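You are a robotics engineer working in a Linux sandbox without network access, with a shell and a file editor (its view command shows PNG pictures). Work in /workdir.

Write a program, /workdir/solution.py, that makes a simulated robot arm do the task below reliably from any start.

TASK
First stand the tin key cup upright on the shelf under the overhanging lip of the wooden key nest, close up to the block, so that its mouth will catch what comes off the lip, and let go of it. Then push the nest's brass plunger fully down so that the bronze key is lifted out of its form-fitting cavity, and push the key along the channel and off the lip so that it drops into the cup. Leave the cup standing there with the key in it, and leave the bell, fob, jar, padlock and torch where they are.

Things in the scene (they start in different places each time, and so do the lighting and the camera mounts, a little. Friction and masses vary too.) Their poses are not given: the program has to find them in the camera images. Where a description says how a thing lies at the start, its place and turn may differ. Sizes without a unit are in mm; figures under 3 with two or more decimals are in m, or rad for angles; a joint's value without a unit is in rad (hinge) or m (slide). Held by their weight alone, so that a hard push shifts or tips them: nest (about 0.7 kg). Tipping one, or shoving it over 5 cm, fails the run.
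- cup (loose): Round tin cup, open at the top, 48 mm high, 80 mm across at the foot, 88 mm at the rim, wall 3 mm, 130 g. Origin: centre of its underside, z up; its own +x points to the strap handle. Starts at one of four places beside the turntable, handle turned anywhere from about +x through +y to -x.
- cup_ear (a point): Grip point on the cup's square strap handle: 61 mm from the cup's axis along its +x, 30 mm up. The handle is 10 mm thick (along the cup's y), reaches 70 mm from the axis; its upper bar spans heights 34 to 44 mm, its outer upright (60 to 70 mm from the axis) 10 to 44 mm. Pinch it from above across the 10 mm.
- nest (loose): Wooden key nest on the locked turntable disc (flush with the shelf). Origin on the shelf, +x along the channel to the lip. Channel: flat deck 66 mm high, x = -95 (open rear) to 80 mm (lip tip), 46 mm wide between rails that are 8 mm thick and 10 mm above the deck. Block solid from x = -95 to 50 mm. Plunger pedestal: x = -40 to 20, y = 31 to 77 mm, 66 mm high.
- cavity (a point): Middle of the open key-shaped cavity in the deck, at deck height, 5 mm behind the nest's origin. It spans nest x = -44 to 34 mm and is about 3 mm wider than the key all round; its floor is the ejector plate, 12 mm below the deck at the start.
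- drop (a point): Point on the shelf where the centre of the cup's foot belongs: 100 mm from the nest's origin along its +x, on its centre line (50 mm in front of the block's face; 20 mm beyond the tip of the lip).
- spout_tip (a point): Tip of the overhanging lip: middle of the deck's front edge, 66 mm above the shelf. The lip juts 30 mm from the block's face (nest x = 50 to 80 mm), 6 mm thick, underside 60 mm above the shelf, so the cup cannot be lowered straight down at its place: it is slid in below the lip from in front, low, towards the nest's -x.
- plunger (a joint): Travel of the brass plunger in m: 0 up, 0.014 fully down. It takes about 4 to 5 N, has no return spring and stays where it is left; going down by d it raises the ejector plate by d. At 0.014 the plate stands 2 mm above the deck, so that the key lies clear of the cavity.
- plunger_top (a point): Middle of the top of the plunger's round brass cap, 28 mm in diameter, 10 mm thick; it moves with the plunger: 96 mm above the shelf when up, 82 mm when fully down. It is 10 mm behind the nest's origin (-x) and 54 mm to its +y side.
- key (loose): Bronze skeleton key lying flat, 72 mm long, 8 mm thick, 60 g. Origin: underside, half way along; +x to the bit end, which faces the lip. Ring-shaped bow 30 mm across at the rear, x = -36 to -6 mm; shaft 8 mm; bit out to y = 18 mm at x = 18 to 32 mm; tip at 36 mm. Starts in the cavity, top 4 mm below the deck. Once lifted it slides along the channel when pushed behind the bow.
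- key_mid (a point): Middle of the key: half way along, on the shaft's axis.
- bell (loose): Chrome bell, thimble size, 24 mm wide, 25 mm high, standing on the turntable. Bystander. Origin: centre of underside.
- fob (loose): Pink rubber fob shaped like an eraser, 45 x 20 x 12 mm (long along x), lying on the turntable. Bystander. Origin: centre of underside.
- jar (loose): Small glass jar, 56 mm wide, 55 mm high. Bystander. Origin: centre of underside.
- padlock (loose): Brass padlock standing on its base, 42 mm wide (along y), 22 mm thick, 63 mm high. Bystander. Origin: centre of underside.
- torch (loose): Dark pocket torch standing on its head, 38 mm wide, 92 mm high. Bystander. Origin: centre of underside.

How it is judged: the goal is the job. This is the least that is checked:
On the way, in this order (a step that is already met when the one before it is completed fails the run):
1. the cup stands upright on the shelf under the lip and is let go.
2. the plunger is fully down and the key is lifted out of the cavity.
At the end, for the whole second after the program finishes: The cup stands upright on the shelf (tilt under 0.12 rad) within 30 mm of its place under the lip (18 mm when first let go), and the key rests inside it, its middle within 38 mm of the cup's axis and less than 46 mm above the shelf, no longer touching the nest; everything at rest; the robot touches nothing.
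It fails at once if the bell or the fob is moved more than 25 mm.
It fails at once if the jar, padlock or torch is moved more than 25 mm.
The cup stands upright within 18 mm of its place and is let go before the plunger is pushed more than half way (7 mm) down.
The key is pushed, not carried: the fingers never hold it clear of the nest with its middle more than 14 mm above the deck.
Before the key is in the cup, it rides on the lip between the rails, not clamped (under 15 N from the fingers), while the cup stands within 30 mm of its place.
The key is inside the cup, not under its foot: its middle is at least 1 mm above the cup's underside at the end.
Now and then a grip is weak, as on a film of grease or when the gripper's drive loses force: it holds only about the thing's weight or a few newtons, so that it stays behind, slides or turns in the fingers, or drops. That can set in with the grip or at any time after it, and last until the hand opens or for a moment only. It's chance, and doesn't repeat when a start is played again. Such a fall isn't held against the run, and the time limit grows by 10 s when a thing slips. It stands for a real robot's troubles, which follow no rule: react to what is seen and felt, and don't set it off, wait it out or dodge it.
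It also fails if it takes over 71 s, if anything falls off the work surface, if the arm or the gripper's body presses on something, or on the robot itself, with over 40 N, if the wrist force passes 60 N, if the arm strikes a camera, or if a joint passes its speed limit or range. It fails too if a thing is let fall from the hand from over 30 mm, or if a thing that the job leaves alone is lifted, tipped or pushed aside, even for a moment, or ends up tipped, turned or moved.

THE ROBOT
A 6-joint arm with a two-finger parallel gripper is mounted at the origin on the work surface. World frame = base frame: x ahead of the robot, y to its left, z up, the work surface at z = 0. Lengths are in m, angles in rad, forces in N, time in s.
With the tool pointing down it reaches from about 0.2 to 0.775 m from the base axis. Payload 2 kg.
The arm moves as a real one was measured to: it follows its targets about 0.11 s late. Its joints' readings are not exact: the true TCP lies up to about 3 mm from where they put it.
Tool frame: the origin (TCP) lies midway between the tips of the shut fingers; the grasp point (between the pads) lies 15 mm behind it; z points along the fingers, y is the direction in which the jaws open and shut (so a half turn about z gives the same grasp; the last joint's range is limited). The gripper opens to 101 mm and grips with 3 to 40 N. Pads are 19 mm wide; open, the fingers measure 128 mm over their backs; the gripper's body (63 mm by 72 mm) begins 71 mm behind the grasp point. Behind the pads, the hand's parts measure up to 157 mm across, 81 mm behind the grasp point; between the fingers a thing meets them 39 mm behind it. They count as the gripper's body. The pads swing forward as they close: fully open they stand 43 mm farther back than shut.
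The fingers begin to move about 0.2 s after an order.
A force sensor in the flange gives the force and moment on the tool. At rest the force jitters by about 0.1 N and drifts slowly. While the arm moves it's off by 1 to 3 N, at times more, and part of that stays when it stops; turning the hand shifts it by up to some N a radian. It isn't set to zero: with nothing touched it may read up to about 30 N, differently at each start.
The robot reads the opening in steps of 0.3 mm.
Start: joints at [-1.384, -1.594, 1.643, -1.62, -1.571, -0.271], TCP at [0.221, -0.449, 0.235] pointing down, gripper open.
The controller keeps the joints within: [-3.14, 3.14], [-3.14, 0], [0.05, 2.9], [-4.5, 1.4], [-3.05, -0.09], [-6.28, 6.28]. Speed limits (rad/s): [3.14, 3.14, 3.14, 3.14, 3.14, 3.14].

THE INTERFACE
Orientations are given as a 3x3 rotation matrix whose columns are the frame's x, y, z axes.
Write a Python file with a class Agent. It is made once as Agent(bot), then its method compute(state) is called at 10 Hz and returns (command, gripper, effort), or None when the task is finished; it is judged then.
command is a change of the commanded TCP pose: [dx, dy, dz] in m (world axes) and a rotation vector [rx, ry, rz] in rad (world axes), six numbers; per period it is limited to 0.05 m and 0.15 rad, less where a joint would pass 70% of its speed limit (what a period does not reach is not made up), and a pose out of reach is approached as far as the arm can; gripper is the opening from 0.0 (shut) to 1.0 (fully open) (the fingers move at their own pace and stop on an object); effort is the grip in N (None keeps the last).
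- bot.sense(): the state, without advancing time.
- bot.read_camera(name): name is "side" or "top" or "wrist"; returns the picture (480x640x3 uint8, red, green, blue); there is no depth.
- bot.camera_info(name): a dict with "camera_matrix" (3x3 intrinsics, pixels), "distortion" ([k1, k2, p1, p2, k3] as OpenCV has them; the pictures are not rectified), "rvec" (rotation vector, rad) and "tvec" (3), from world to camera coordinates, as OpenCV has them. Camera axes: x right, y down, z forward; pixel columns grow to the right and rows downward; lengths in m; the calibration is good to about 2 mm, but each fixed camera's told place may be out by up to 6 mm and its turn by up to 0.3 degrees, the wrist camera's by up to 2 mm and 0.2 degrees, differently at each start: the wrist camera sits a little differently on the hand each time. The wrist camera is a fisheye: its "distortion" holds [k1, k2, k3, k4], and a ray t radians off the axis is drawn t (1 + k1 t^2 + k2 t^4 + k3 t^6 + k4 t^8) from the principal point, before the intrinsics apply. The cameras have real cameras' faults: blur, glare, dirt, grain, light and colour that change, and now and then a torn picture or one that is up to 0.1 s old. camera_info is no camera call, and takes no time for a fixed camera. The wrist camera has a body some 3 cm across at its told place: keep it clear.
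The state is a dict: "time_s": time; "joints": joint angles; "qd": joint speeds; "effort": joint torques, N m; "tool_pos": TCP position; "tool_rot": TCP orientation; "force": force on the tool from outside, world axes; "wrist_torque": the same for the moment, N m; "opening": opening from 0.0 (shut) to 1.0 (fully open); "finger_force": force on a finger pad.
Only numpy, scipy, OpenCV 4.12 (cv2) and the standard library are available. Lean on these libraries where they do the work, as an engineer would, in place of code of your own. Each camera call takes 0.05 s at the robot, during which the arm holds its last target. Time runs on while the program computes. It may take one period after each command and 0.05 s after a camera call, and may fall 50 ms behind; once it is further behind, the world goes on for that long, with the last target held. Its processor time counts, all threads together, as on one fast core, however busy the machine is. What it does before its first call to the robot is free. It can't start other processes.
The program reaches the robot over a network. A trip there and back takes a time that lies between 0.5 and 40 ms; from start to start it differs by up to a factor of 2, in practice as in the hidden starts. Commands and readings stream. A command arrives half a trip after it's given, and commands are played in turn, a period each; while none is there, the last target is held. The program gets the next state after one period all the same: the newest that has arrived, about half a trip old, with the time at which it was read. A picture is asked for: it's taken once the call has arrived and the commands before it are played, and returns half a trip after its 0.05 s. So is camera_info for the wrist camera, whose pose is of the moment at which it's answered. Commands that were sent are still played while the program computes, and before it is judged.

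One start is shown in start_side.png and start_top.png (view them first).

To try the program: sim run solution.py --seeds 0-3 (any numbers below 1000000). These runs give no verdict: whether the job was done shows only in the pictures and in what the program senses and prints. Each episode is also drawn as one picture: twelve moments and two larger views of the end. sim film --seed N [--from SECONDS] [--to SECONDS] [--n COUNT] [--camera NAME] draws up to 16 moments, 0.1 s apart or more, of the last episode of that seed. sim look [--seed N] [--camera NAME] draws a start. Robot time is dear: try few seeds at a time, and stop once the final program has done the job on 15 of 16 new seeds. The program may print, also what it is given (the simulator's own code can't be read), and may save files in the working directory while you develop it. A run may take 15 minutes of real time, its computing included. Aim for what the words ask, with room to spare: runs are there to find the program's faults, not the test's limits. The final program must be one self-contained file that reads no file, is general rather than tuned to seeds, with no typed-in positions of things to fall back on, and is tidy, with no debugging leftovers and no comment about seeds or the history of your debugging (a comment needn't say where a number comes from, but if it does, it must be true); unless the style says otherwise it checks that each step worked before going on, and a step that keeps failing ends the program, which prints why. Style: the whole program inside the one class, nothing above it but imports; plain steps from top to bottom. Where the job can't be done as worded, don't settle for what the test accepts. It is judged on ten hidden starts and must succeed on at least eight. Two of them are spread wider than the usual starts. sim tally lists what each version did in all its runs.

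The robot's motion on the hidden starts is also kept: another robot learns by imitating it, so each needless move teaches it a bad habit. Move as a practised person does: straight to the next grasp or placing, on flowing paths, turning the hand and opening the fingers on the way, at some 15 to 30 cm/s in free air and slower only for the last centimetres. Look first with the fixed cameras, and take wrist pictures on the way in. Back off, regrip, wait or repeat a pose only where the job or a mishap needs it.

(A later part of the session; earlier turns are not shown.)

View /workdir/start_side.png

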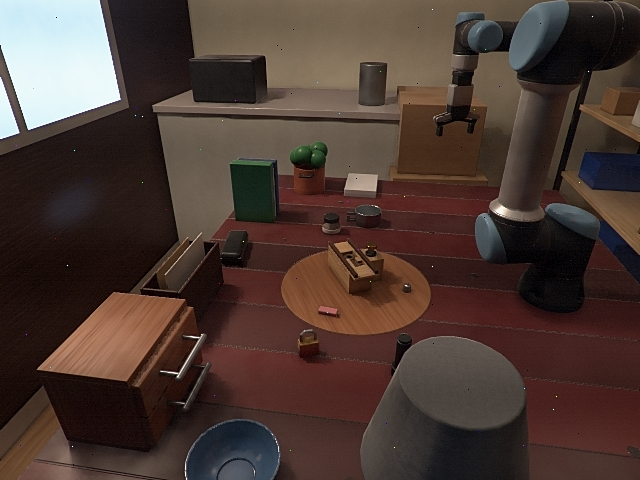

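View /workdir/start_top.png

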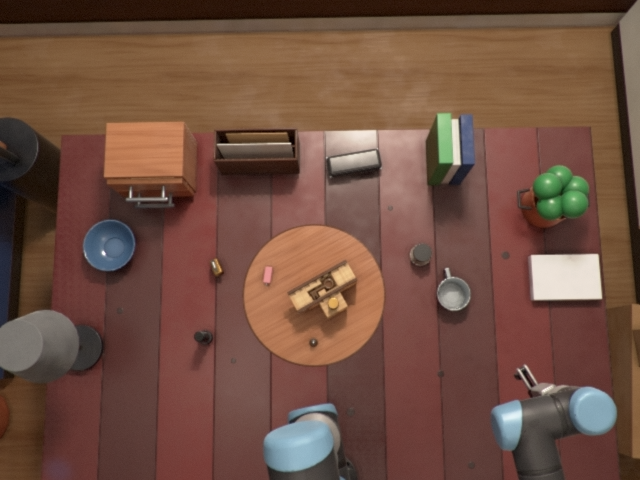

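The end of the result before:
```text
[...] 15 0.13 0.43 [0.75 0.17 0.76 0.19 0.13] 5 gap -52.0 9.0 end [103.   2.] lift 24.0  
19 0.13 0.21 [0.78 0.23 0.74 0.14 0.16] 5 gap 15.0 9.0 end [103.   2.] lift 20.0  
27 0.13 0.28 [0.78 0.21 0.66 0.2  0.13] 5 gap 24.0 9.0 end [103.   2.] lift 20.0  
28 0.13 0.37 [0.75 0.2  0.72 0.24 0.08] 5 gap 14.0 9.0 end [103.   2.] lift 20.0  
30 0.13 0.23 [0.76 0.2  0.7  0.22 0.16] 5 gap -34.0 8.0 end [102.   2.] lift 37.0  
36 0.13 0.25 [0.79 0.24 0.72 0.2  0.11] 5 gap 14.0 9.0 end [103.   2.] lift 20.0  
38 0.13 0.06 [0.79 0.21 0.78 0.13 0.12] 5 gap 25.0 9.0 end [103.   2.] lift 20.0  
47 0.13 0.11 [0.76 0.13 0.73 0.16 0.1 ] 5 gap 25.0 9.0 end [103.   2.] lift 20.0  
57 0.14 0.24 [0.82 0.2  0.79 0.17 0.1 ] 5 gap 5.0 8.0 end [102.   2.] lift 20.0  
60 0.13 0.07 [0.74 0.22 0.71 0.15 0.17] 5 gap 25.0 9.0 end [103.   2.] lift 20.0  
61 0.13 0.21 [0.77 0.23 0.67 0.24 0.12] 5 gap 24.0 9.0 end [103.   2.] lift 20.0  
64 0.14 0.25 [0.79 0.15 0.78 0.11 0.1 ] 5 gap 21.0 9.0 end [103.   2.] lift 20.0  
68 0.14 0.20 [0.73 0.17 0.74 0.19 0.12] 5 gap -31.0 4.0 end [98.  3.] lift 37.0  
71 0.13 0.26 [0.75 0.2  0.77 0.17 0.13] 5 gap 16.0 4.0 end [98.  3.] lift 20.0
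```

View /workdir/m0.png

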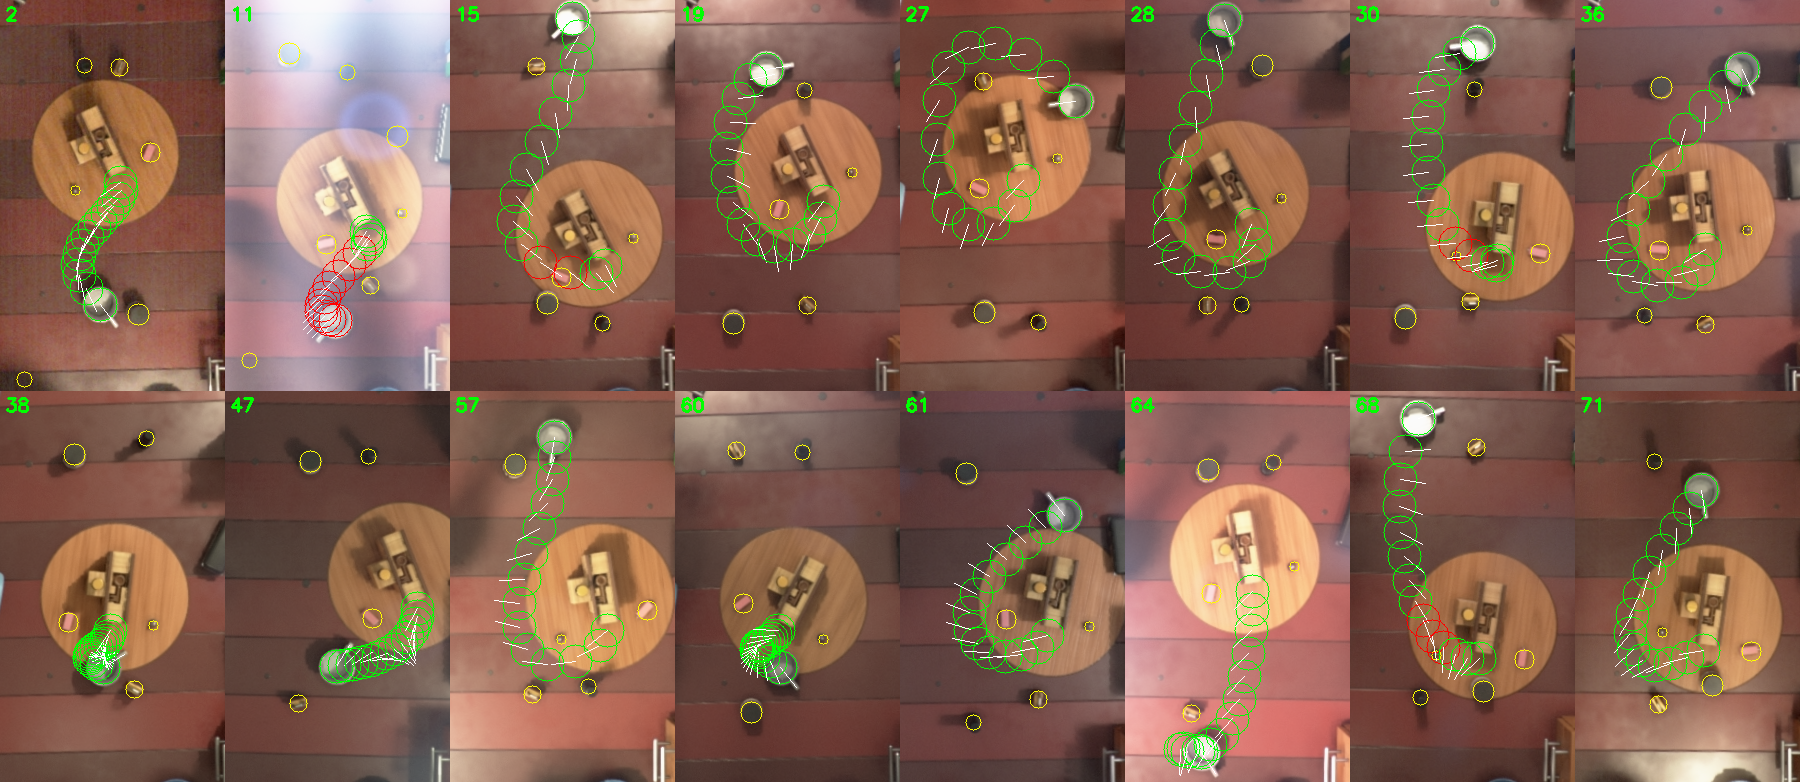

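```bash
cd /workdir; python3 - <<'E'
s=open('solution.py').read()
def rep(a,b):
    global s
    assert s.count(a)==1,a
    s=s.replace(a,b)
def between(a,b,new):
    global s
    i=s.index(a); j=s.index(b,i); s=s[:i]+new+s[j:]
between("    def gaps(self","    # ------------------------------------------------------------------ vision",'''    def plan_route(self):
        """The cup's way to its place, as rows of (x, y, lift, hand's yaw) in the nest's frame.

        It stays low and goes round what stands in the way, rising only where it can't.
        """
        start = np.r_[self.to_local(self.nest, self.cup_at_hand()), self.pose[3] - self.nest[2]]
        self.base = self.to_local(self.nest, np.zeros(2))
        # The clutter at the back is not mapped, so the cup goes no farther out than it must.
        ends = np.vstack([start[:2], self.ears(start[None]), self.DROP])
        self.outermost = np.linalg.norm(ends - self.base, axis=1).max() + 0.02
        way = self.cheapest_way(start[:2])
        hopped = np.r_[self.gaps(way)[:, :-2].min(0) < -0.002, False, False]
        route = self.pull_taut(way, start[2], hopped)

        s = self.arc(route[:, :2])
        heights = np.r_[self.bystanders[:, 3], 0, 0]
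        tight = self.route_gaps(route) < np.where(hopped | (heights < 0.03), 0.012, 0.004)
        need = np.maximum((tight * (heights + 0.012)).max(1), self.map_in_doubt * self.CLEAR_Z)
        lift = np.maximum((need - 0.7 * abs(s - s[:, None])).max(1),
                          np.interp(s[-1] - s, (0.05, 0.12), (self.SLIDE_LIFT, self.CARRY_LIFT)))
        headroom = self.SLIDE_LIFT + 4 * (self.lip_gap(route[:, :2]) - 0.005).clip(0)
        return np.c_[route[:, :2], gaussian_filter1d(np.minimum(lift, headroom), 1.5), route[:, 2]]

    def cheapest_way(self, start, cell=0.008):
        """A search over a grid, which settles on which side each thing is passed, or above."""
        low, high = np.minimum(start, (-0.2, -0.15)) - 0.1, np.maximum(start, (0.2, 0.2)) + 0.1
        grid = np.stack(np.meshgrid(*map(np.arange, low, high, (cell, cell))), axis=-1)
        points = grid.reshape(-1, 2)
        gaps = self.gaps(points)
        things, nest = gaps[:, :-2], gaps[:, -2:].min(1)
        hop = ((things < 0.012) * (3 + 40 * self.bystanders[:, 3])).max(1)
        no_headroom = (things.min(1) < 0.006) & (self.lip_gap(points) < 0.015)
        far_side = (points @ self.base < 0) & (abs(points @ (self.base[1], -self.base[0])) < 0.01)
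        cost = (1 + 2 * (1 - gaps.min(1) / 0.025).clip(0, 1) ** 2 + hop
                + 100 * ((nest < 0.003) | no_headroom | far_side) + 1000 * self.astray(points))
        index = np.arange(len(points)).reshape(grid.shape[:2])
        a = np.tile(index[1:-1, 1:-1].ravel(), 4)
        b = np.ravel([index[1:-1, 2:], index[2:, 1:-1], index[2:, 2:], index[2:, :-2]])
        weight = (cost[a] + cost[b]) * np.linalg.norm(points[a] - points[b], axis=1)
        first, last = (np.linalg.norm(points - p, axis=1).argmin() for p in (start, self.DROP))
        _, towards = dijkstra(coo_matrix((weight, (a, b)), (len(points),) * 2), directed=False,
                              indices=last, return_predecessors=True)
        nodes = [first]
        while nodes[-1] != last:
            nodes.append(towards[nodes[-1]])
        return np.vstack([start, points[nodes], self.DROP])

    def pull_taut(self, way, yaw, hopped):
        """A smooth, short route of (x, y, yaw) near the way, with the handle turned clear too."""
        s = self.arc(way)
        count = 5 + int(s[-1] / 0.1)
        knots = np.r_[0, 0, 0, np.linspace(0, 1, count - 2), 1, 1, 1]
        along = np.convolve(knots[1:-1], np.ones(3) / 3, "valid")
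        samples = np.linspace(0, 1, 8 * count)
        basis = BSpline(knots, np.eye(count), 3)(samples)
        landing = s[((self.gaps(way) < 0.006) & hopped).any(1)].max(initial=-1) / s[-1]
        heeded = ~hopped | (samples > landing)[:, None]
        aloft = samples < landing + 0.015 / s[-1]
        margin = np.r_[np.full(len(self.bystanders), 0.025), 0.012, 0.02]
        start, across = np.r_[way[0], yaw], self.across - self.nest[2]

        def residuals(free):
            control = np.vstack([start, free.reshape(-1, 3)])
            route, end = basis @ control, control[-1]
            slope = np.diff(control * (1, 1, 0.1), axis=0) / np.diff(along)[:, None] / count
            return np.concatenate([
                0.3 * slope.ravel(), 0.5 * np.diff(slope, axis=0).ravel(),
                2 * ((margin - self.route_gaps(route)).clip(0) * heeded).ravel(),
                2 * (0.02 - self.lip_gap(route[:, :2])).clip(0) * aloft,
                2 * self.astray(route[:, :2]), 2 * self.astray(self.ears(route)),
                (4, 10) * (end[:2] - self.DROP),
                2 * (control[-2, :2] - end[:2] - (0.025, 0)),  # come in from the front
                [0.02 * (end[2] - across)]])                   # leave little to turn afterwards

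        lower, upper = np.full((count - 1, 3), -np.inf), np.full((count - 1, 3), np.inf)
        lower[-1], upper[-1] = (0.098, -0.008, across - 2.7), (0.103, 0.008, across - 0.1)
        least_turn = np.clip(yaw, across - 2.0, across - 0.8)
        fits = []
        for end_yaw, delay in ((least_turn, 1), (least_turn, 3), (across - 0.4, 1), (across - 2.5, 1)):
            guess = np.c_[self.sample(along * s[-1], s, way), yaw + along ** delay * (end_yaw - yaw)]
            fits.append(least_squares(
                residuals, guess[1:].ravel(), bounds=(lower.ravel(), upper.ravel()),
                x_scale=np.tile((1, 1, 10), count - 1), max_nfev=20, ftol=0.005))
        control = np.vstack([start, min(fits, key=lambda fit: fit.cost).x.reshape(-1, 3)])
        return BSpline(knots, control, 3)(np.linspace(0, 1, 400))

    def gaps(self, points, fingers=False):
        """Room that the cup, or the fingers, has to each bystander, the block and the pedestal."""
        x, y, radius, height = self.bystanders.T
        front = 0.08 if fingers else 0.05  # only the cup passes under the lip
        distances = np.c_[np.hypot(points[:, :1] - x, points[:, 1:] - y) - radius,
                          self.box_distance(points, (-0.095, -0.031), (front, 0.031)),
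                          self.box_distance(points, (-0.04, 0.0), (0.02, 0.077))]
        if fingers:  # their links are wider than their pads, which matters beside tall things
            return distances - np.interp(np.r_[height, 1, 1], (0.05, 0.075), (0.021, 0.035))
        return distances - self.CUP_R

    def route_gaps(self, route):
        return np.minimum(self.gaps(route[:, :2]), self.gaps(self.ears(route), fingers=True))

    def lip_gap(self, points):
        return self.box_distance(points, (0.05, -0.031), (0.08, 0.031)) - self.CUP_R

    def astray(self, points):
        """How far the points lie too near to the arm's base, or too far out."""
        reach = np.linalg.norm(points - self.base, axis=1)
        return (0.3 - reach).clip(0) + (reach - self.outermost).clip(0)

    def ears(self, route):
        return route[:, :2] - self.EAR * self.heading(route[:, -1])

    def cup_at_hand(self):
        return self.pose[:2] + self.EAR * self.heading(self.pose[3])

    def hand_path(self, route):
        """The hand's path, from where it is, that takes the cup along the route."""
        yaw = route[:, 3] + self.nest[2]
        xy = (self.to_world(self.nest, route[:, :2]) - self.held[0] * self.heading(yaw)
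              - self.held[1] * self.heading(yaw + np.pi / 2))
        path = np.c_[xy, self.GRIP_Z + route[:, 2], yaw]
        s = self.arc(xy)
        fade = (1 - s / min(s[-1] + 1e-9, 0.025)).clip(0)
        return np.vstack([self.pose, path + np.outer(fade, (self.pose - path[0]) * (1, 1, 0, 1))])

''')
rep("from scipy.optimize","from scipy.ndimage import gaussian_filter1d\nfrom scipy.optimize")
rep("self.cup[:2] = self.to_world(self.pose[[0, 1, 3]], (self.EAR, 0))","self.cup[:2] = self.cup_at_hand()")
between("        to_go = self.arc(self.route[::-1","            return \"the grip gave way, or the cup met something, on the way",'''        split = np.argmax(self.to_go(self.route[:, :2]) < 0.035)
        path = self.hand_path(self.route[:split + 1])
        limit = np.interp(self.to_go(path[:, :3]), (0.005, 0.07), (self.SLOW, self.FAST))
        if not (yield from self.follow(path, limit, 0.04, mishap)):
''')
rep("""    @staticmethod
    def sample(""","""    def to_go(self, path):
        return self.arc(path[::-1])[::-1]

    @staticmethod
    def box_distance(points, low, high):
        out = np.maximum(low - points, points - high)
        return np.hypot(*out.clip(0).T) + out.max(1).clip(max=0)

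    @staticmethod
    def sample(""")
rep("np.interp(s[-1] - s, (0.05, 0.12)","np.interp(s[-1] - s, (0.04, 0.12)")
open('solution.py','w').write(s)
o=open('off.py').read()
o=o.replace("    msg=''\n","    msg=''\n    H=np.r_[a.bystanders[:,3],1,1]; e3=np.maximum(g,r[:,2:3]-H); msg+=' 3Dgap %.0f lip %.0f'%(e3[:,:-2].min()*1e3,np.maximum(a.lip_gap(r[:,:2]),.012-r[:,2]).min()*1e3)\n").replace("[::23]","[::30]")
open('off.py','w').write(o)
E
OMP_NUM_THREADS=1 python3 off.py "range(80)" | awk '{for(i=1;i<=NF;i++) if($i=="3Dgap" && ($(i+1)<12 || $(i+3)<5 || $3>0.4)) print}'; OMP_NUM_THREADS=1 python3 off.py "[2,11,15,19,27,28,30,36,38,47,57,60,61,64,68,71]" >/dev/null; cp m0.png m2.png; ./go.sh 2-7; python3 show.py n 3 4 5 6 7 8
```

View /workdir/m2.png

View /workdir/m0.png

```text
2 0.13 0.09 [0.65 0.21 0.56 0.15 0.12] 6 gap 10.0 9.0 end [103.   2.] lift 20.0   3Dgap 10 lip 6
15 0.14 0.33 [0.75 0.17 0.76 0.19 0.13] 5 gap -58.0 9.0 end [103.   2.] lift 24.0   3Dgap 11 lip 6
28 0.14 0.44 [0.75 0.2  0.72 0.24 0.08] 5 gap 14.0 9.0 end [103.   2.] lift 20.0   3Dgap 14 lip 6
30 0.14 0.25 [0.76 0.2  0.7  0.22 0.16] 5 gap -51.0 9.0 end [103.   2.] lift 37.0   3Dgap 0 lip 5
57 0.15 0.29 [0.82 0.2  0.79 0.17 0.1 ] 5 gap -44.0 9.0 end [103.   2.] lift 37.0   3Dgap 11 lip 6
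68 0.14 0.27 [0.73 0.17 0.74 0.19 0.12] 5 gap -56.0 4.0 end [98.  3.] lift 37.0   3Dgap -5 lip 5
seed 2: ran (18.4 s, 0.26 s of it while the program computed)
  peaks (forces smoothed over 0.04 s; joint_speed as a share of its limit): {'wrist_N': 30.69, 'joint_speed': 0.42}
  printed:
    Done: the key is in the cup.
    log 4
seed 3: ran (18.43 s, 0.29 s of it while the program computed)
  peaks (forces smoothed over 0.04 s; joint_speed as a share of its limit): {'wrist_N': 27.99, 'joint_speed': 0.34}
  printed:
    Done: the key is in the cup.
    log 3
seed 4: ran (19.99 s, 0.35 s of it while the program computed)
  peaks (forces smoothed over 0.04 s; joint_speed as a share of its limit): {'wrist_N': 28.37, 'joint_speed': 0.45}
  printed:
    Done: the key is in the cup.
    log 5
seed 5: ran (22.93 s, 0.69 s of it while the program computed)
  peaks (forces smoothed over 0.04 s; joint_speed as a share of its limit): {'wrist_N': 24.29, 'joint_speed': 0.41}
  printed:
    5.5 s: the fingers did not get hold of the handle
    Done: the key is in the cup.
    log 6
seed 6: ran (20.34 s, 0.6 s of it while the program computed)
  peaks (forces smoothed over 0.04 s; joint_speed as a share of its limit): {'wrist_N': 30.38, 'joint_speed': 0.42}
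  printed:
    Done: the key is in the cup.
    log 8
seed 7: ran (18.28 s, 0.44 s of it while the program computed)
  peaks (forces smoothed over 0.04 s; joint_speed as a share of its limit): {'wrist_N': 24.45, 'joint_speed': 0.41}
  printed:
    Done: the key is in the cup.
    log 7
seed 2 drawn, picture: /workdir/pics/film_14_2.png
seed 3 drawn, picture: /workdir/pics/film_14_3.png
seed 4 drawn, picture: /workdir/pics/film_14_4.png
seed 5 drawn, picture: /workdir/pics/film_14_5.png
seed 6 drawn, picture: /workdir/pics/film_14_6.png
seed 7 drawn, picture: /workdir/pics/film_14_7.png
6 run
== log 3
  4.43 grip_cup score 0.90 moved [-1.  5.] 0.0
  5.53 <genexpr> score 0.40 moved [0. 0.] 0.0
  5.53 <genexpr> score 0.66 moved [ 1. -2.] 0.0
  5.53 <genexpr> score 0.82 moved [ 0. -1.] 0.0
  5.53 <genexpr> score 0.88 moved [ 0. -1.] 0.0
  5.53 <genexpr> score 0.77 moved [0. 0.] 0.0
  5.53 <genexpr> score 0.28 moved [-1.  0.] 0.0
  5.53 <genexpr> score 0.22 moved [3. 2.] 0.0
  5.53 <genexpr> score 0.21 moved [-3. -4.] 0.0
  5.53 <genexpr> score 0.16 moved [-4. -4.] 0.0
  5.53 <genexpr> score 0.21 moved [-11.   5.] 0.0
  5.53 <genexpr> score 0.23 moved [-12.   5.] 0.0
  5.53 in hand (np.float64(0.002704794179771829), array([ 0.063, -0.   ])) [0.4  0.66 0.82 0.88 0.77 0.28 0.22 0.21 0.16 0.21 0.23]
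  6.28 <genexpr> score 0.40 moved [1. 1.] 0.0
  6.28 <genexpr> score 0.63 moved [ 2. -2.] 0.0
  6.28 <genexpr> score 0.82 moved [ 1. -1.] 0.0
  6.28 <genexpr> score 0.88 moved [ 1. -1.] 0.0
  6.28 <genexpr> score 0.80 moved [1. 0.] 0.0
  6.28 <genexpr> score 0.36 moved [0. 1.] 0.0
  6.28 <genexpr> score 0.22 moved [4. 2.] 0.0
  6.28 <genexpr> score 0.19 moved [-3. -3.] 0.0
  6.28 <genexpr> score 0.16 moved [-9.  6.] 0.0
  6.28 <genexpr> score 0.21 moved [-9.  7.] 0.0
  6.28 <genexpr> score 0.23 moved [-11.   6.] 0.0
  6.28 in hand (np.float64(0.0028842452035101602), array([0.063, 0.   ])) [0.4  0.63 0.82 0.88 0.8  0.36 0.22 0.19 0.16 0.21 0.23]
  8.57 <genexpr> score 0.45 moved [1. 2.] 0.0
  8.57 <genexpr> score 0.58 moved [2. 1.] 0.0
  8.57 <genexpr> score 0.75 moved [2. 0.] 0.0
  8.57 <genexpr> score 0.82 moved [1. 0.] 0.0
  8.57 <genexpr> score 0.72 moved [0. 0.] 0.0
  8.57 <genexpr> score 0.27 moved [0. 0.] 0.0
  8.57 <genexpr> score 0.19 moved [20. 13.] 0.0
  8.57 <genexpr> score 0.19 moved [3. 3.] 0.0
  8.57 <genexpr> score 0.17 moved [11. 15.] 0.0
  8.57 <genexpr> score 0.17 moved [11. 15.] 0.0
  8.57 <genexpr> score 0.17 moved [-13.   1.] 0.0
  8.57 in hand (np.float64(0.0027555722903871566), array([0.063, 0.   ])) [0.45 0.58 0.75 0.82 0.72 0.27 0.19 0.19 0.17 0.17 0.17]
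  8.57 refine_nest score 0.56 moved [-1.2  2.5] 0.0
  11.76 refine_nest score 0.48 moved [-1.2 -2.5] 0.0
  11.76 check_cup score 0.55 moved [1. 2.] 0.0
  11.76 cup in nest [107.2   0.4]
== log 4
  4.32 grip_cup score 0.89 moved [-5.  1.] 0.0
  5.42 <genexpr> score 0.38 moved [-1.  1.] 0.0
  5.42 <genexpr> score 0.53 moved [ 0. -2.] 0.0
  5.42 <genexpr> score 0.69 moved [ 0. -2.] 0.0
  5.42 <genexpr> score 0.75 moved [ 0. -1.] 0.0
  5.42 <genexpr> score 0.72 moved [0. 0.] 0.0
  5.42 <genexpr> score 0.57 moved [0. 1.] 0.0
  5.42 <genexpr> score 0.44 moved [-2. -1.] 0.0
  5.42 <genexpr> score 0.36 moved [-3.  1.] 0.0
  5.42 <genexpr> score 0.29 moved [ 1. -3.] 0.0
  5.42 <genexpr> score 0.24 moved [ 1. -4.] 0.0
  5.42 <genexpr> score 0.19 moved [11.  5.] 0.0
  5.42 in hand (np.float64(0.0032591053711327708), array([0.063, 0.001])) [0.38 0.53 0.69 0.75 0.72 0.57 0.44 0.36 0.29 0.24 0.19]
  6.14 <genexpr> score 0.36 moved [ 2. -1.] 0.0
  6.14 <genexpr> score 0.45 moved [-1. -2.] 0.0
  6.14 <genexpr> score 0.66 moved [-1. -2.] 0.0
  6.14 <genexpr> score 0.74 moved [-1. -1.] 0.0
  6.14 <genexpr> score 0.74 moved [0. 0.] 0.0
  6.14 <genexpr> score 0.62 moved [0. 1.] 0.0
  6.14 <genexpr> score 0.43 moved [-2.  0.] 0.0
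  6.14 <genexpr> score 0.34 moved [-3.  1.] 0.0
  6.14 <genexpr> score 0.30 moved [ 0. -3.] 0.0
  6.14 <genexpr> score 0.24 moved [ 0. -3.] 0.0
  6.14 <genexpr> score 0.20 moved [-2. -3.] 0.0
  6.14 in hand (np.float64(0.004191370979838996), array([ 0.063, -0.   ])) [0.36 0.45 0.66 0.74 0.74 0.62 0.43 0.34 0.3  0.24 0.2 ]
  8.43 <genexpr> score 0.35 moved [ 0. -1.] 0.0
  8.43 <genexpr> score 0.48 moved [ 2. -1.] 0.0
  8.43 <genexpr> score 0.67 moved [ 2. -1.] 0.0
  8.43 <genexpr> score 0.76 moved [ 2. -1.] 0.0
  8.43 <genexpr> score 0.73 moved [1. 0.] 0.0
  8.43 <genexpr> score 0.50 moved [1. 0.] 0.0
  8.43 <genexpr> score 0.39 moved [ 0. -3.] 0.0
  8.43 <genexpr> score 0.35 moved [-2. -3.] 0.0
  8.43 <genexpr> score 0.30 moved [-2. -4.] 0.0
  8.43 <genexpr> score 0.24 moved [-3. -4.] 0.0
  8.43 <genexpr> score 0.24 moved [-2. 11.] 0.0
  8.43 in hand (np.float64(0.003387789642732548), array([0.064, 0.001])) [0.35 0.48 0.67 0.76 0.73 0.5  0.39 0.35 0.3  0.24 0.24]
  8.43 refine_nest score 0.55 moved [-3.7  2.5] 0.0
  11.72 refine_nest score 0.58 moved [ 0.  -1.3] 1.0
  11.72 check_cup score 0.64 moved [2. 1.] 0.0
  11.72 cup in nest [105.6   1.5]
== log 5
  4.72 grip_cup score 0.90 moved [ 1. -5.] 0.0
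  5.83 <genexpr> score 0.38 moved [ 1. -1.] 0.0
  5.83 <genexpr> score 0.51 moved [-1.  0.] 0.0
  5.83 <genexpr> score 0.73 moved [-1.  0.] 0.0
  5.83 <genexpr> score 0.84 moved [0. 0.] 0.0
  5.83 <genexpr> score 0.88 moved [0. 0.] 0.0
  5.83 <genexpr> score 0.85 moved [1. 0.] 0.0
  5.83 <genexpr> score 0.73 moved [1. 0.] 0.0
  5.83 <genexpr> score 0.56 moved [3. 1.] 0.0
  5.83 <genexpr> score 0.45 moved [-1. -1.] 0.0
  5.83 <genexpr> score 0.38 moved [-1. -1.] 0.0
  5.83 <genexpr> score 0.31 moved [-2. -1.] 0.0
  5.83 in hand (np.float64(0.006110375974469771), array([0.062, 0.   ])) [0.38 0.51 0.73 0.84 0.88 0.85 0.73 0.56 0.45 0.38 0.31]
  6.63 <genexpr> score 0.34 moved [ 1. -3.] 0.0
  6.63 <genexpr> score 0.45 moved [-1.  0.] 0.0
  6.63 <genexpr> score 0.70 moved [-1.  0.] 0.0
  6.63 <genexpr> score 0.82 moved [-1.  0.] 0.0
  6.63 <genexpr> score 0.87 moved [-1.  0.] 0.0
  6.63 <genexpr> score 0.87 moved [ 0. -1.] 0.0
  6.63 <genexpr> score 0.78 moved [ 1. -1.] 0.0
  6.63 <genexpr> score 0.62 moved [2. 0.] 0.0
  6.63 <genexpr> score 0.50 moved [-1. -2.] 0.0
  6.63 <genexpr> score 0.41 moved [-1. -1.] 0.0
  6.63 <genexpr> score 0.33 moved [-2. -2.] 0.0
  6.63 in hand (np.float64(0.006825608438444825), array([0.063, 0.   ])) [0.34 0.45 0.7  0.82 0.87 0.87 0.78 0.62 0.5  0.41 0.33]
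  9.53 <genexpr> score 0.34 moved [2. 1.] 0.0
  9.53 <genexpr> score 0.45 moved [1. 0.] 0.0
  9.53 <genexpr> score 0.60 moved [0. 0.] 0.0
  9.53 <genexpr> score 0.70 moved [0. 0.] 0.0
  9.53 <genexpr> score 0.73 moved [0. 0.] 0.0
  9.53 <genexpr> score 0.56 moved [-1.  1.] 0.0
  9.53 <genexpr> score 0.34 moved [3. 1.] 0.0
  9.53 <genexpr> score 0.32 moved [3. 2.] 0.0
  9.53 <genexpr> score 0.26 moved [4. 3.] 0.0
  9.53 <genexpr> score 0.19 moved [4. 4.] 0.0
  9.53 <genexpr> score 0.22 moved [ 2. 12.] 0.0
  9.53 in hand (np.float64(0.004136161602343091), array([0.062, 0.   ])) [0.34 0.45 0.6  0.7  0.73 0.56 0.34 0.32 0.26 0.19 0.22]
  9.53 refine_nest score 0.43 moved [2.5 2.5] 0.0
  13.32 refine_nest score 0.57 moved [-1.2  0. ] 1.0
  13.32 check_cup score 0.54 moved [0. 0.] 0.0
  13.32 cup in nest [103.1  -0.9]
== log 6
  3.2 grip_cup score 0.89 moved [ 1. -1.] 0.0
  4.19 <genexpr> score 0.36 moved [ 1. -2.] 0.0
  4.19 <genexpr> score 0.54 moved [-1. -1.] 0.0
  4.19 <genexpr> score 0.76 moved [-1. -1.] 0.0
  4.19 <genexpr> score 0.83 moved [ 0. -1.] 0.0
  4.19 <genexpr> score 0.80 moved [0. 0.] 0.0
  4.19 <genexpr> score 0.50 moved [1. 0.] 0.0
  4.19 <genexpr> score 0.24 moved [ 1. -5.] 0.0
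  4.19 <genexpr> score 0.25 moved [ 1. -5.] 0.0
  4.19 <genexpr> score 0.21 moved [ 1. -5.] 0.0
  4.19 <genexpr> score 0.17 moved [12.  0.] 0.0
  4.19 <genexpr> score 0.18 moved [13. -1.] 0.0
  4.19 in hand (np.float64(0.003222053533047325), array([0.062, 0.001])) [0.36 0.54 0.76 0.83 0.8  0.5  0.24 0.25 0.21 0.17 0.18]
  6.67 find_cup score 0.79 moved [0. 0.] 0.0
  6.67 find_cup score 0.83 moved [0. 0.] 6.0
  6.67 find_cup score 0.87 moved [-1.  0.] -2.0
  7.26 grip_cup score 0.89 moved [0. 0.] 0.0
  8.24 <genexpr> score 0.37 moved [ 2. -1.] 0.0
  8.24 <genexpr> score 0.52 moved [0. 0.] 0.0
  8.24 <genexpr> score 0.75 moved [0. 0.] 0.0
  8.24 <genexpr> score 0.83 moved [1. 0.] 0.0
  8.24 <genexpr> score 0.81 moved [1. 0.] 0.0
  8.24 <genexpr> score 0.50 moved [2. 0.] 0.0
  8.24 <genexpr> score 0.26 moved [ 2. -4.] 0.0
  8.24 <genexpr> score 0.27 moved [ 2. -4.] 0.0
  8.24 <genexpr> score 0.24 moved [ 2. -4.] 0.0
  8.24 <genexpr> score 0.18 moved [ 2. -5.] 0.0
  8.24 <genexpr> score 0.18 moved [14. -1.] 0.0
  8.24 in hand (np.float64(0.0033608411693298603), array([0.061, 0.   ])) [0.37 0.52 0.75 0.83 0.81 0.5  0.26 0.27 0.24 0.18 0.18]
  9.09 <genexpr> score 0.38 moved [ 2. -1.] 0.0
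  9.09 <genexpr> score 0.52 moved [0. 0.] 0.0
  9.09 <genexpr> score 0.74 moved [0. 0.] 0.0
  9.09 <genexpr> score 0.83 moved [0. 0.] 0.0
  9.09 <genexpr> score 0.82 moved [1. 0.] 0.0
  9.09 <genexpr> score 0.52 moved [2. 0.] 0.0
  9.09 <genexpr> score 0.24 moved [ 2. -4.] 0.0
  9.09 <genexpr> score 0.25 moved [ 2. -4.] 0.0
  9.09 <genexpr> score 0.22 moved [ 2. -4.] 0.0
  9.09 <genexpr> score 0.18 moved [ 1. -4.] 0.0
  9.09 <genexpr> score 0.18 moved [14.  0.] 0.0
  9.09 in hand (np.float64(0.0034216257641684514), array([ 0.062, -0.   ])) [0.38 0.52 0.74 0.83 0.82 0.52 0.24 0.25 0.22 0.18 0.18]
  12.78 <genexpr> score 0.36 moved [-2. -1.] 0.0
  12.78 <genexpr> score 0.43 moved [-2.  1.] 0.0
  12.78 <genexpr> score 0.52 moved [-1.  0.] 0.0
  12.78 <genexpr> score 0.59 moved [0. 1.] 0.0
  12.78 <genexpr> score 0.65 moved [0. 2.] 0.0
  12.78 <genexpr> score 0.61 moved [-1.  3.] 0.0
  12.78 <genexpr> score 0.45 moved [-1.  4.] 0.0
  12.78 <genexpr> score 0.34 moved [1. 3.] 0.0
  12.78 <genexpr> score 0.30 moved [-1. -2.] 0.0
  12.78 <genexpr> score 0.26 moved [ 0. -1.] 0.0
  12.78 <genexpr> score 0.23 moved [ 0. -2.] 0.0
  12.78 in hand (np.float64(0.005705600543119333), array([0.061, 0.001])) [0.36 0.43 0.52 0.59 0.65 0.61 0.45 0.34 0.3  0.26 0.23]
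  12.78 refine_nest score 0.63 moved [0.  2.5] 0.0
  16.27 refine_nest score 0.56 moved [1.2 0. ] 0.0
  16.27 check_cup score 0.47 moved [-1.  2.] 0.0
  16.27 cup in nest [102.5   4. ]
== log 7
  2.92 grip_cup score 0.90 moved [-3.  0.] 0.0
  3.92 <genexpr> score 0.39 moved [ 1. -1.] 0.0
  3.92 <genexpr> score 0.59 moved [-1. -2.] 0.0
  3.92 <genexpr> score 0.78 moved [-1. -1.] 0.0
  3.92 <genexpr> score 0.83 moved [ 0. -1.] 0.0
  3.92 <genexpr> score 0.74 moved [1. 0.] 0.0
  3.92 <genexpr> score 0.39 moved [1. 0.] 0.0
  3.92 <genexpr> score 0.29 moved [-1. -4.] 0.0
  3.92 <genexpr> score 0.30 moved [ 0. -4.] 0.0
  3.92 <genexpr> score 0.25 moved [ 1. -5.] 0.0
  3.92 <genexpr> score 0.19 moved [ 3. -5.] 0.0
  3.92 <genexpr> score 0.15 moved [10.  8.] 0.0
  3.92 in hand (np.float64(0.0027870222450381093), array([0.062, 0.001])) [0.39 0.59 0.78 0.83 0.74 0.39 0.29 0.3  0.25 0.19 0.15]
  4.83 <genexpr> score 0.37 moved [0. 0.] 0.0
  4.83 <genexpr> score 0.55 moved [-1. -2.] 0.0
  4.83 <genexpr> score 0.74 moved [-1. -2.] 0.0
  4.83 <genexpr> score 0.81 moved [ 0. -1.] 0.0
  4.83 <genexpr> score 0.72 moved [ 1. -1.] 0.0
  4.83 <genexpr> score 0.40 moved [1. 0.] 0.0
  4.83 <genexpr> score 0.28 moved [-2.  2.] 0.0
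  4.83 <genexpr> score 0.28 moved [ 1. -5.] 0.0
  4.83 <genexpr> score 0.23 moved [ 2. -5.] 0.0
  4.83 <genexpr> score 0.17 moved [-3.  2.] 0.0
  4.83 <genexpr> score 0.17 moved [-17.  20.] 0.0
  4.83 in hand (np.float64(0.002866134207600144), array([0.062, 0.001])) [0.37 0.55 0.74 0.81 0.72 0.4  0.28 0.28 0.23 0.17 0.17]
  8.42 <genexpr> score 0.42 moved [5. 3.] 0.0
  8.42 <genexpr> score 0.53 moved [3. 0.] 0.0
  8.42 <genexpr> score 0.70 moved [2. 0.] 0.0
  8.42 <genexpr> score 0.76 moved [2. 0.] 0.0
  8.42 <genexpr> score 0.70 moved [1. 1.] 0.0
  8.42 <genexpr> score 0.39 moved [1. 1.] 0.0
  8.42 <genexpr> score 0.24 moved [4. 1.] 0.0
  8.42 <genexpr> score 0.23 moved [4. 0.] 0.0
  8.42 <genexpr> score 0.20 moved [ 4. -1.] 0.0
  8.42 <genexpr> score 0.18 moved [ 4. -1.] 0.0
  8.42 <genexpr> score 0.17 moved [-12.  16.] 0.0
  8.42 in hand (np.float64(0.0030036034504394007), array([0.064, 0.001])) [0.42 0.53 0.7  0.76 0.7  0.39 0.24 0.23 0.2  0.18 0.17]
  8.42 refine_nest score 0.51 moved [-1.2  2.5] 1.0
  11.61 refine_nest score 0.49 moved [0. 0.] -1.0
  11.61 check_cup score 0.53 moved [1. 2.] 0.0
  11.61 cup in nest [104.4   5.3]
== log 8
  3.82 grip_cup score 0.80 moved [0. 0.] 0.0
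  4.82 <genexpr> score 0.44 moved [-1. -1.] 0.0
  4.82 <genexpr> score 0.67 moved [-1.  0.] 0.0
  4.82 <genexpr> score 0.80 moved [0. 0.] 0.0
  4.82 <genexpr> score 0.83 moved [ 0. -1.] 0.0
  4.82 <genexpr> score 0.70 moved [ 0. -1.] 0.0
  4.82 <genexpr> score 0.40 moved [ 0. -2.] 0.0
  4.82 <genexpr> score 0.33 moved [-2. -2.] 0.0
  4.82 <genexpr> score 0.31 moved [-1.  1.] 0.0
  4.82 <genexpr> score 0.27 moved [-2.  1.] 0.0
  4.82 <genexpr> score 0.24 moved [12. -5.] 0.0
  4.82 <genexpr> score 0.24 moved [13.  2.] 0.0
  4.82 in hand (np.float64(0.0017974385627822303), array([0.061, 0.001])) [0.44 0.67 0.8  0.83 0.7  0.4  0.33 0.31 0.27 0.24 0.24]
  5.88 <genexpr> score 0.43 moved [-1. -1.] 0.0
  5.88 <genexpr> score 0.65 moved [-1.  0.] 0.0
  5.88 <genexpr> score 0.79 moved [0. 0.] 0.0
  5.88 <genexpr> score 0.83 moved [0. 0.] 0.0
  5.88 <genexpr> score 0.75 moved [ 0. -1.] 0.0
  5.88 <genexpr> score 0.49 moved [ 0. -2.] 0.0
  5.88 <genexpr> score 0.39 moved [-2. -2.] 0.0
  5.88 <genexpr> score 0.33 moved [-1.  1.] 0.0
  5.88 <genexpr> score 0.29 moved [-2.  0.] 0.0
  5.88 <genexpr> score 0.28 moved [12. -2.] 0.0
  5.88 <genexpr> score 0.28 moved [13. -2.] 0.0
  5.88 in hand (np.float64(0.0024618348176424698), array([ 0.062, -0.   ])) [0.43 0.65 0.79 0.83 0.75 0.49 0.39 0.33 0.29 0.28 0.28]
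  10.38 <genexpr> score 0.40 moved [2. 1.] 0.0
  10.38 <genexpr> score 0.63 moved [1. 0.] 0.0
  10.38 <genexpr> score 0.75 moved [0. 0.] 0.0
  10.38 <genexpr> score 0.77 moved [-1.  0.] 0.0
  10.38 <genexpr> score 0.71 moved [-2.  1.] 0.0
  10.38 <genexpr> score 0.55 moved [-2.  1.] 0.0
  10.38 <genexpr> score 0.47 moved [0. 2.] 0.0
  10.38 <genexpr> score 0.40 moved [1. 1.] 0.0
  10.38 <genexpr> score 0.36 moved [ 1. -1.] 0.0
  10.38 <genexpr> score 0.33 moved [-13.   1.] 0.0
  10.38 <genexpr> score 0.30 moved [-14.   2.] 0.0
  10.38 in hand (np.float64(0.0022812472909024334), array([ 0.061, -0.001])) [0.4  0.63 0.75 0.77 0.71 0.55 0.47 0.4  0.36 0.33 0.3 ]
  10.38 refine_nest score 0.49 moved [-2.5  1.3] 1.0
  13.67 refine_nest score 0.50 moved [1.2 1.3] 0.0
  13.67 check_cup score 0.51 moved [-1.  1.] 0.0
  13.67 cup in nest [102.6   3.4]
```

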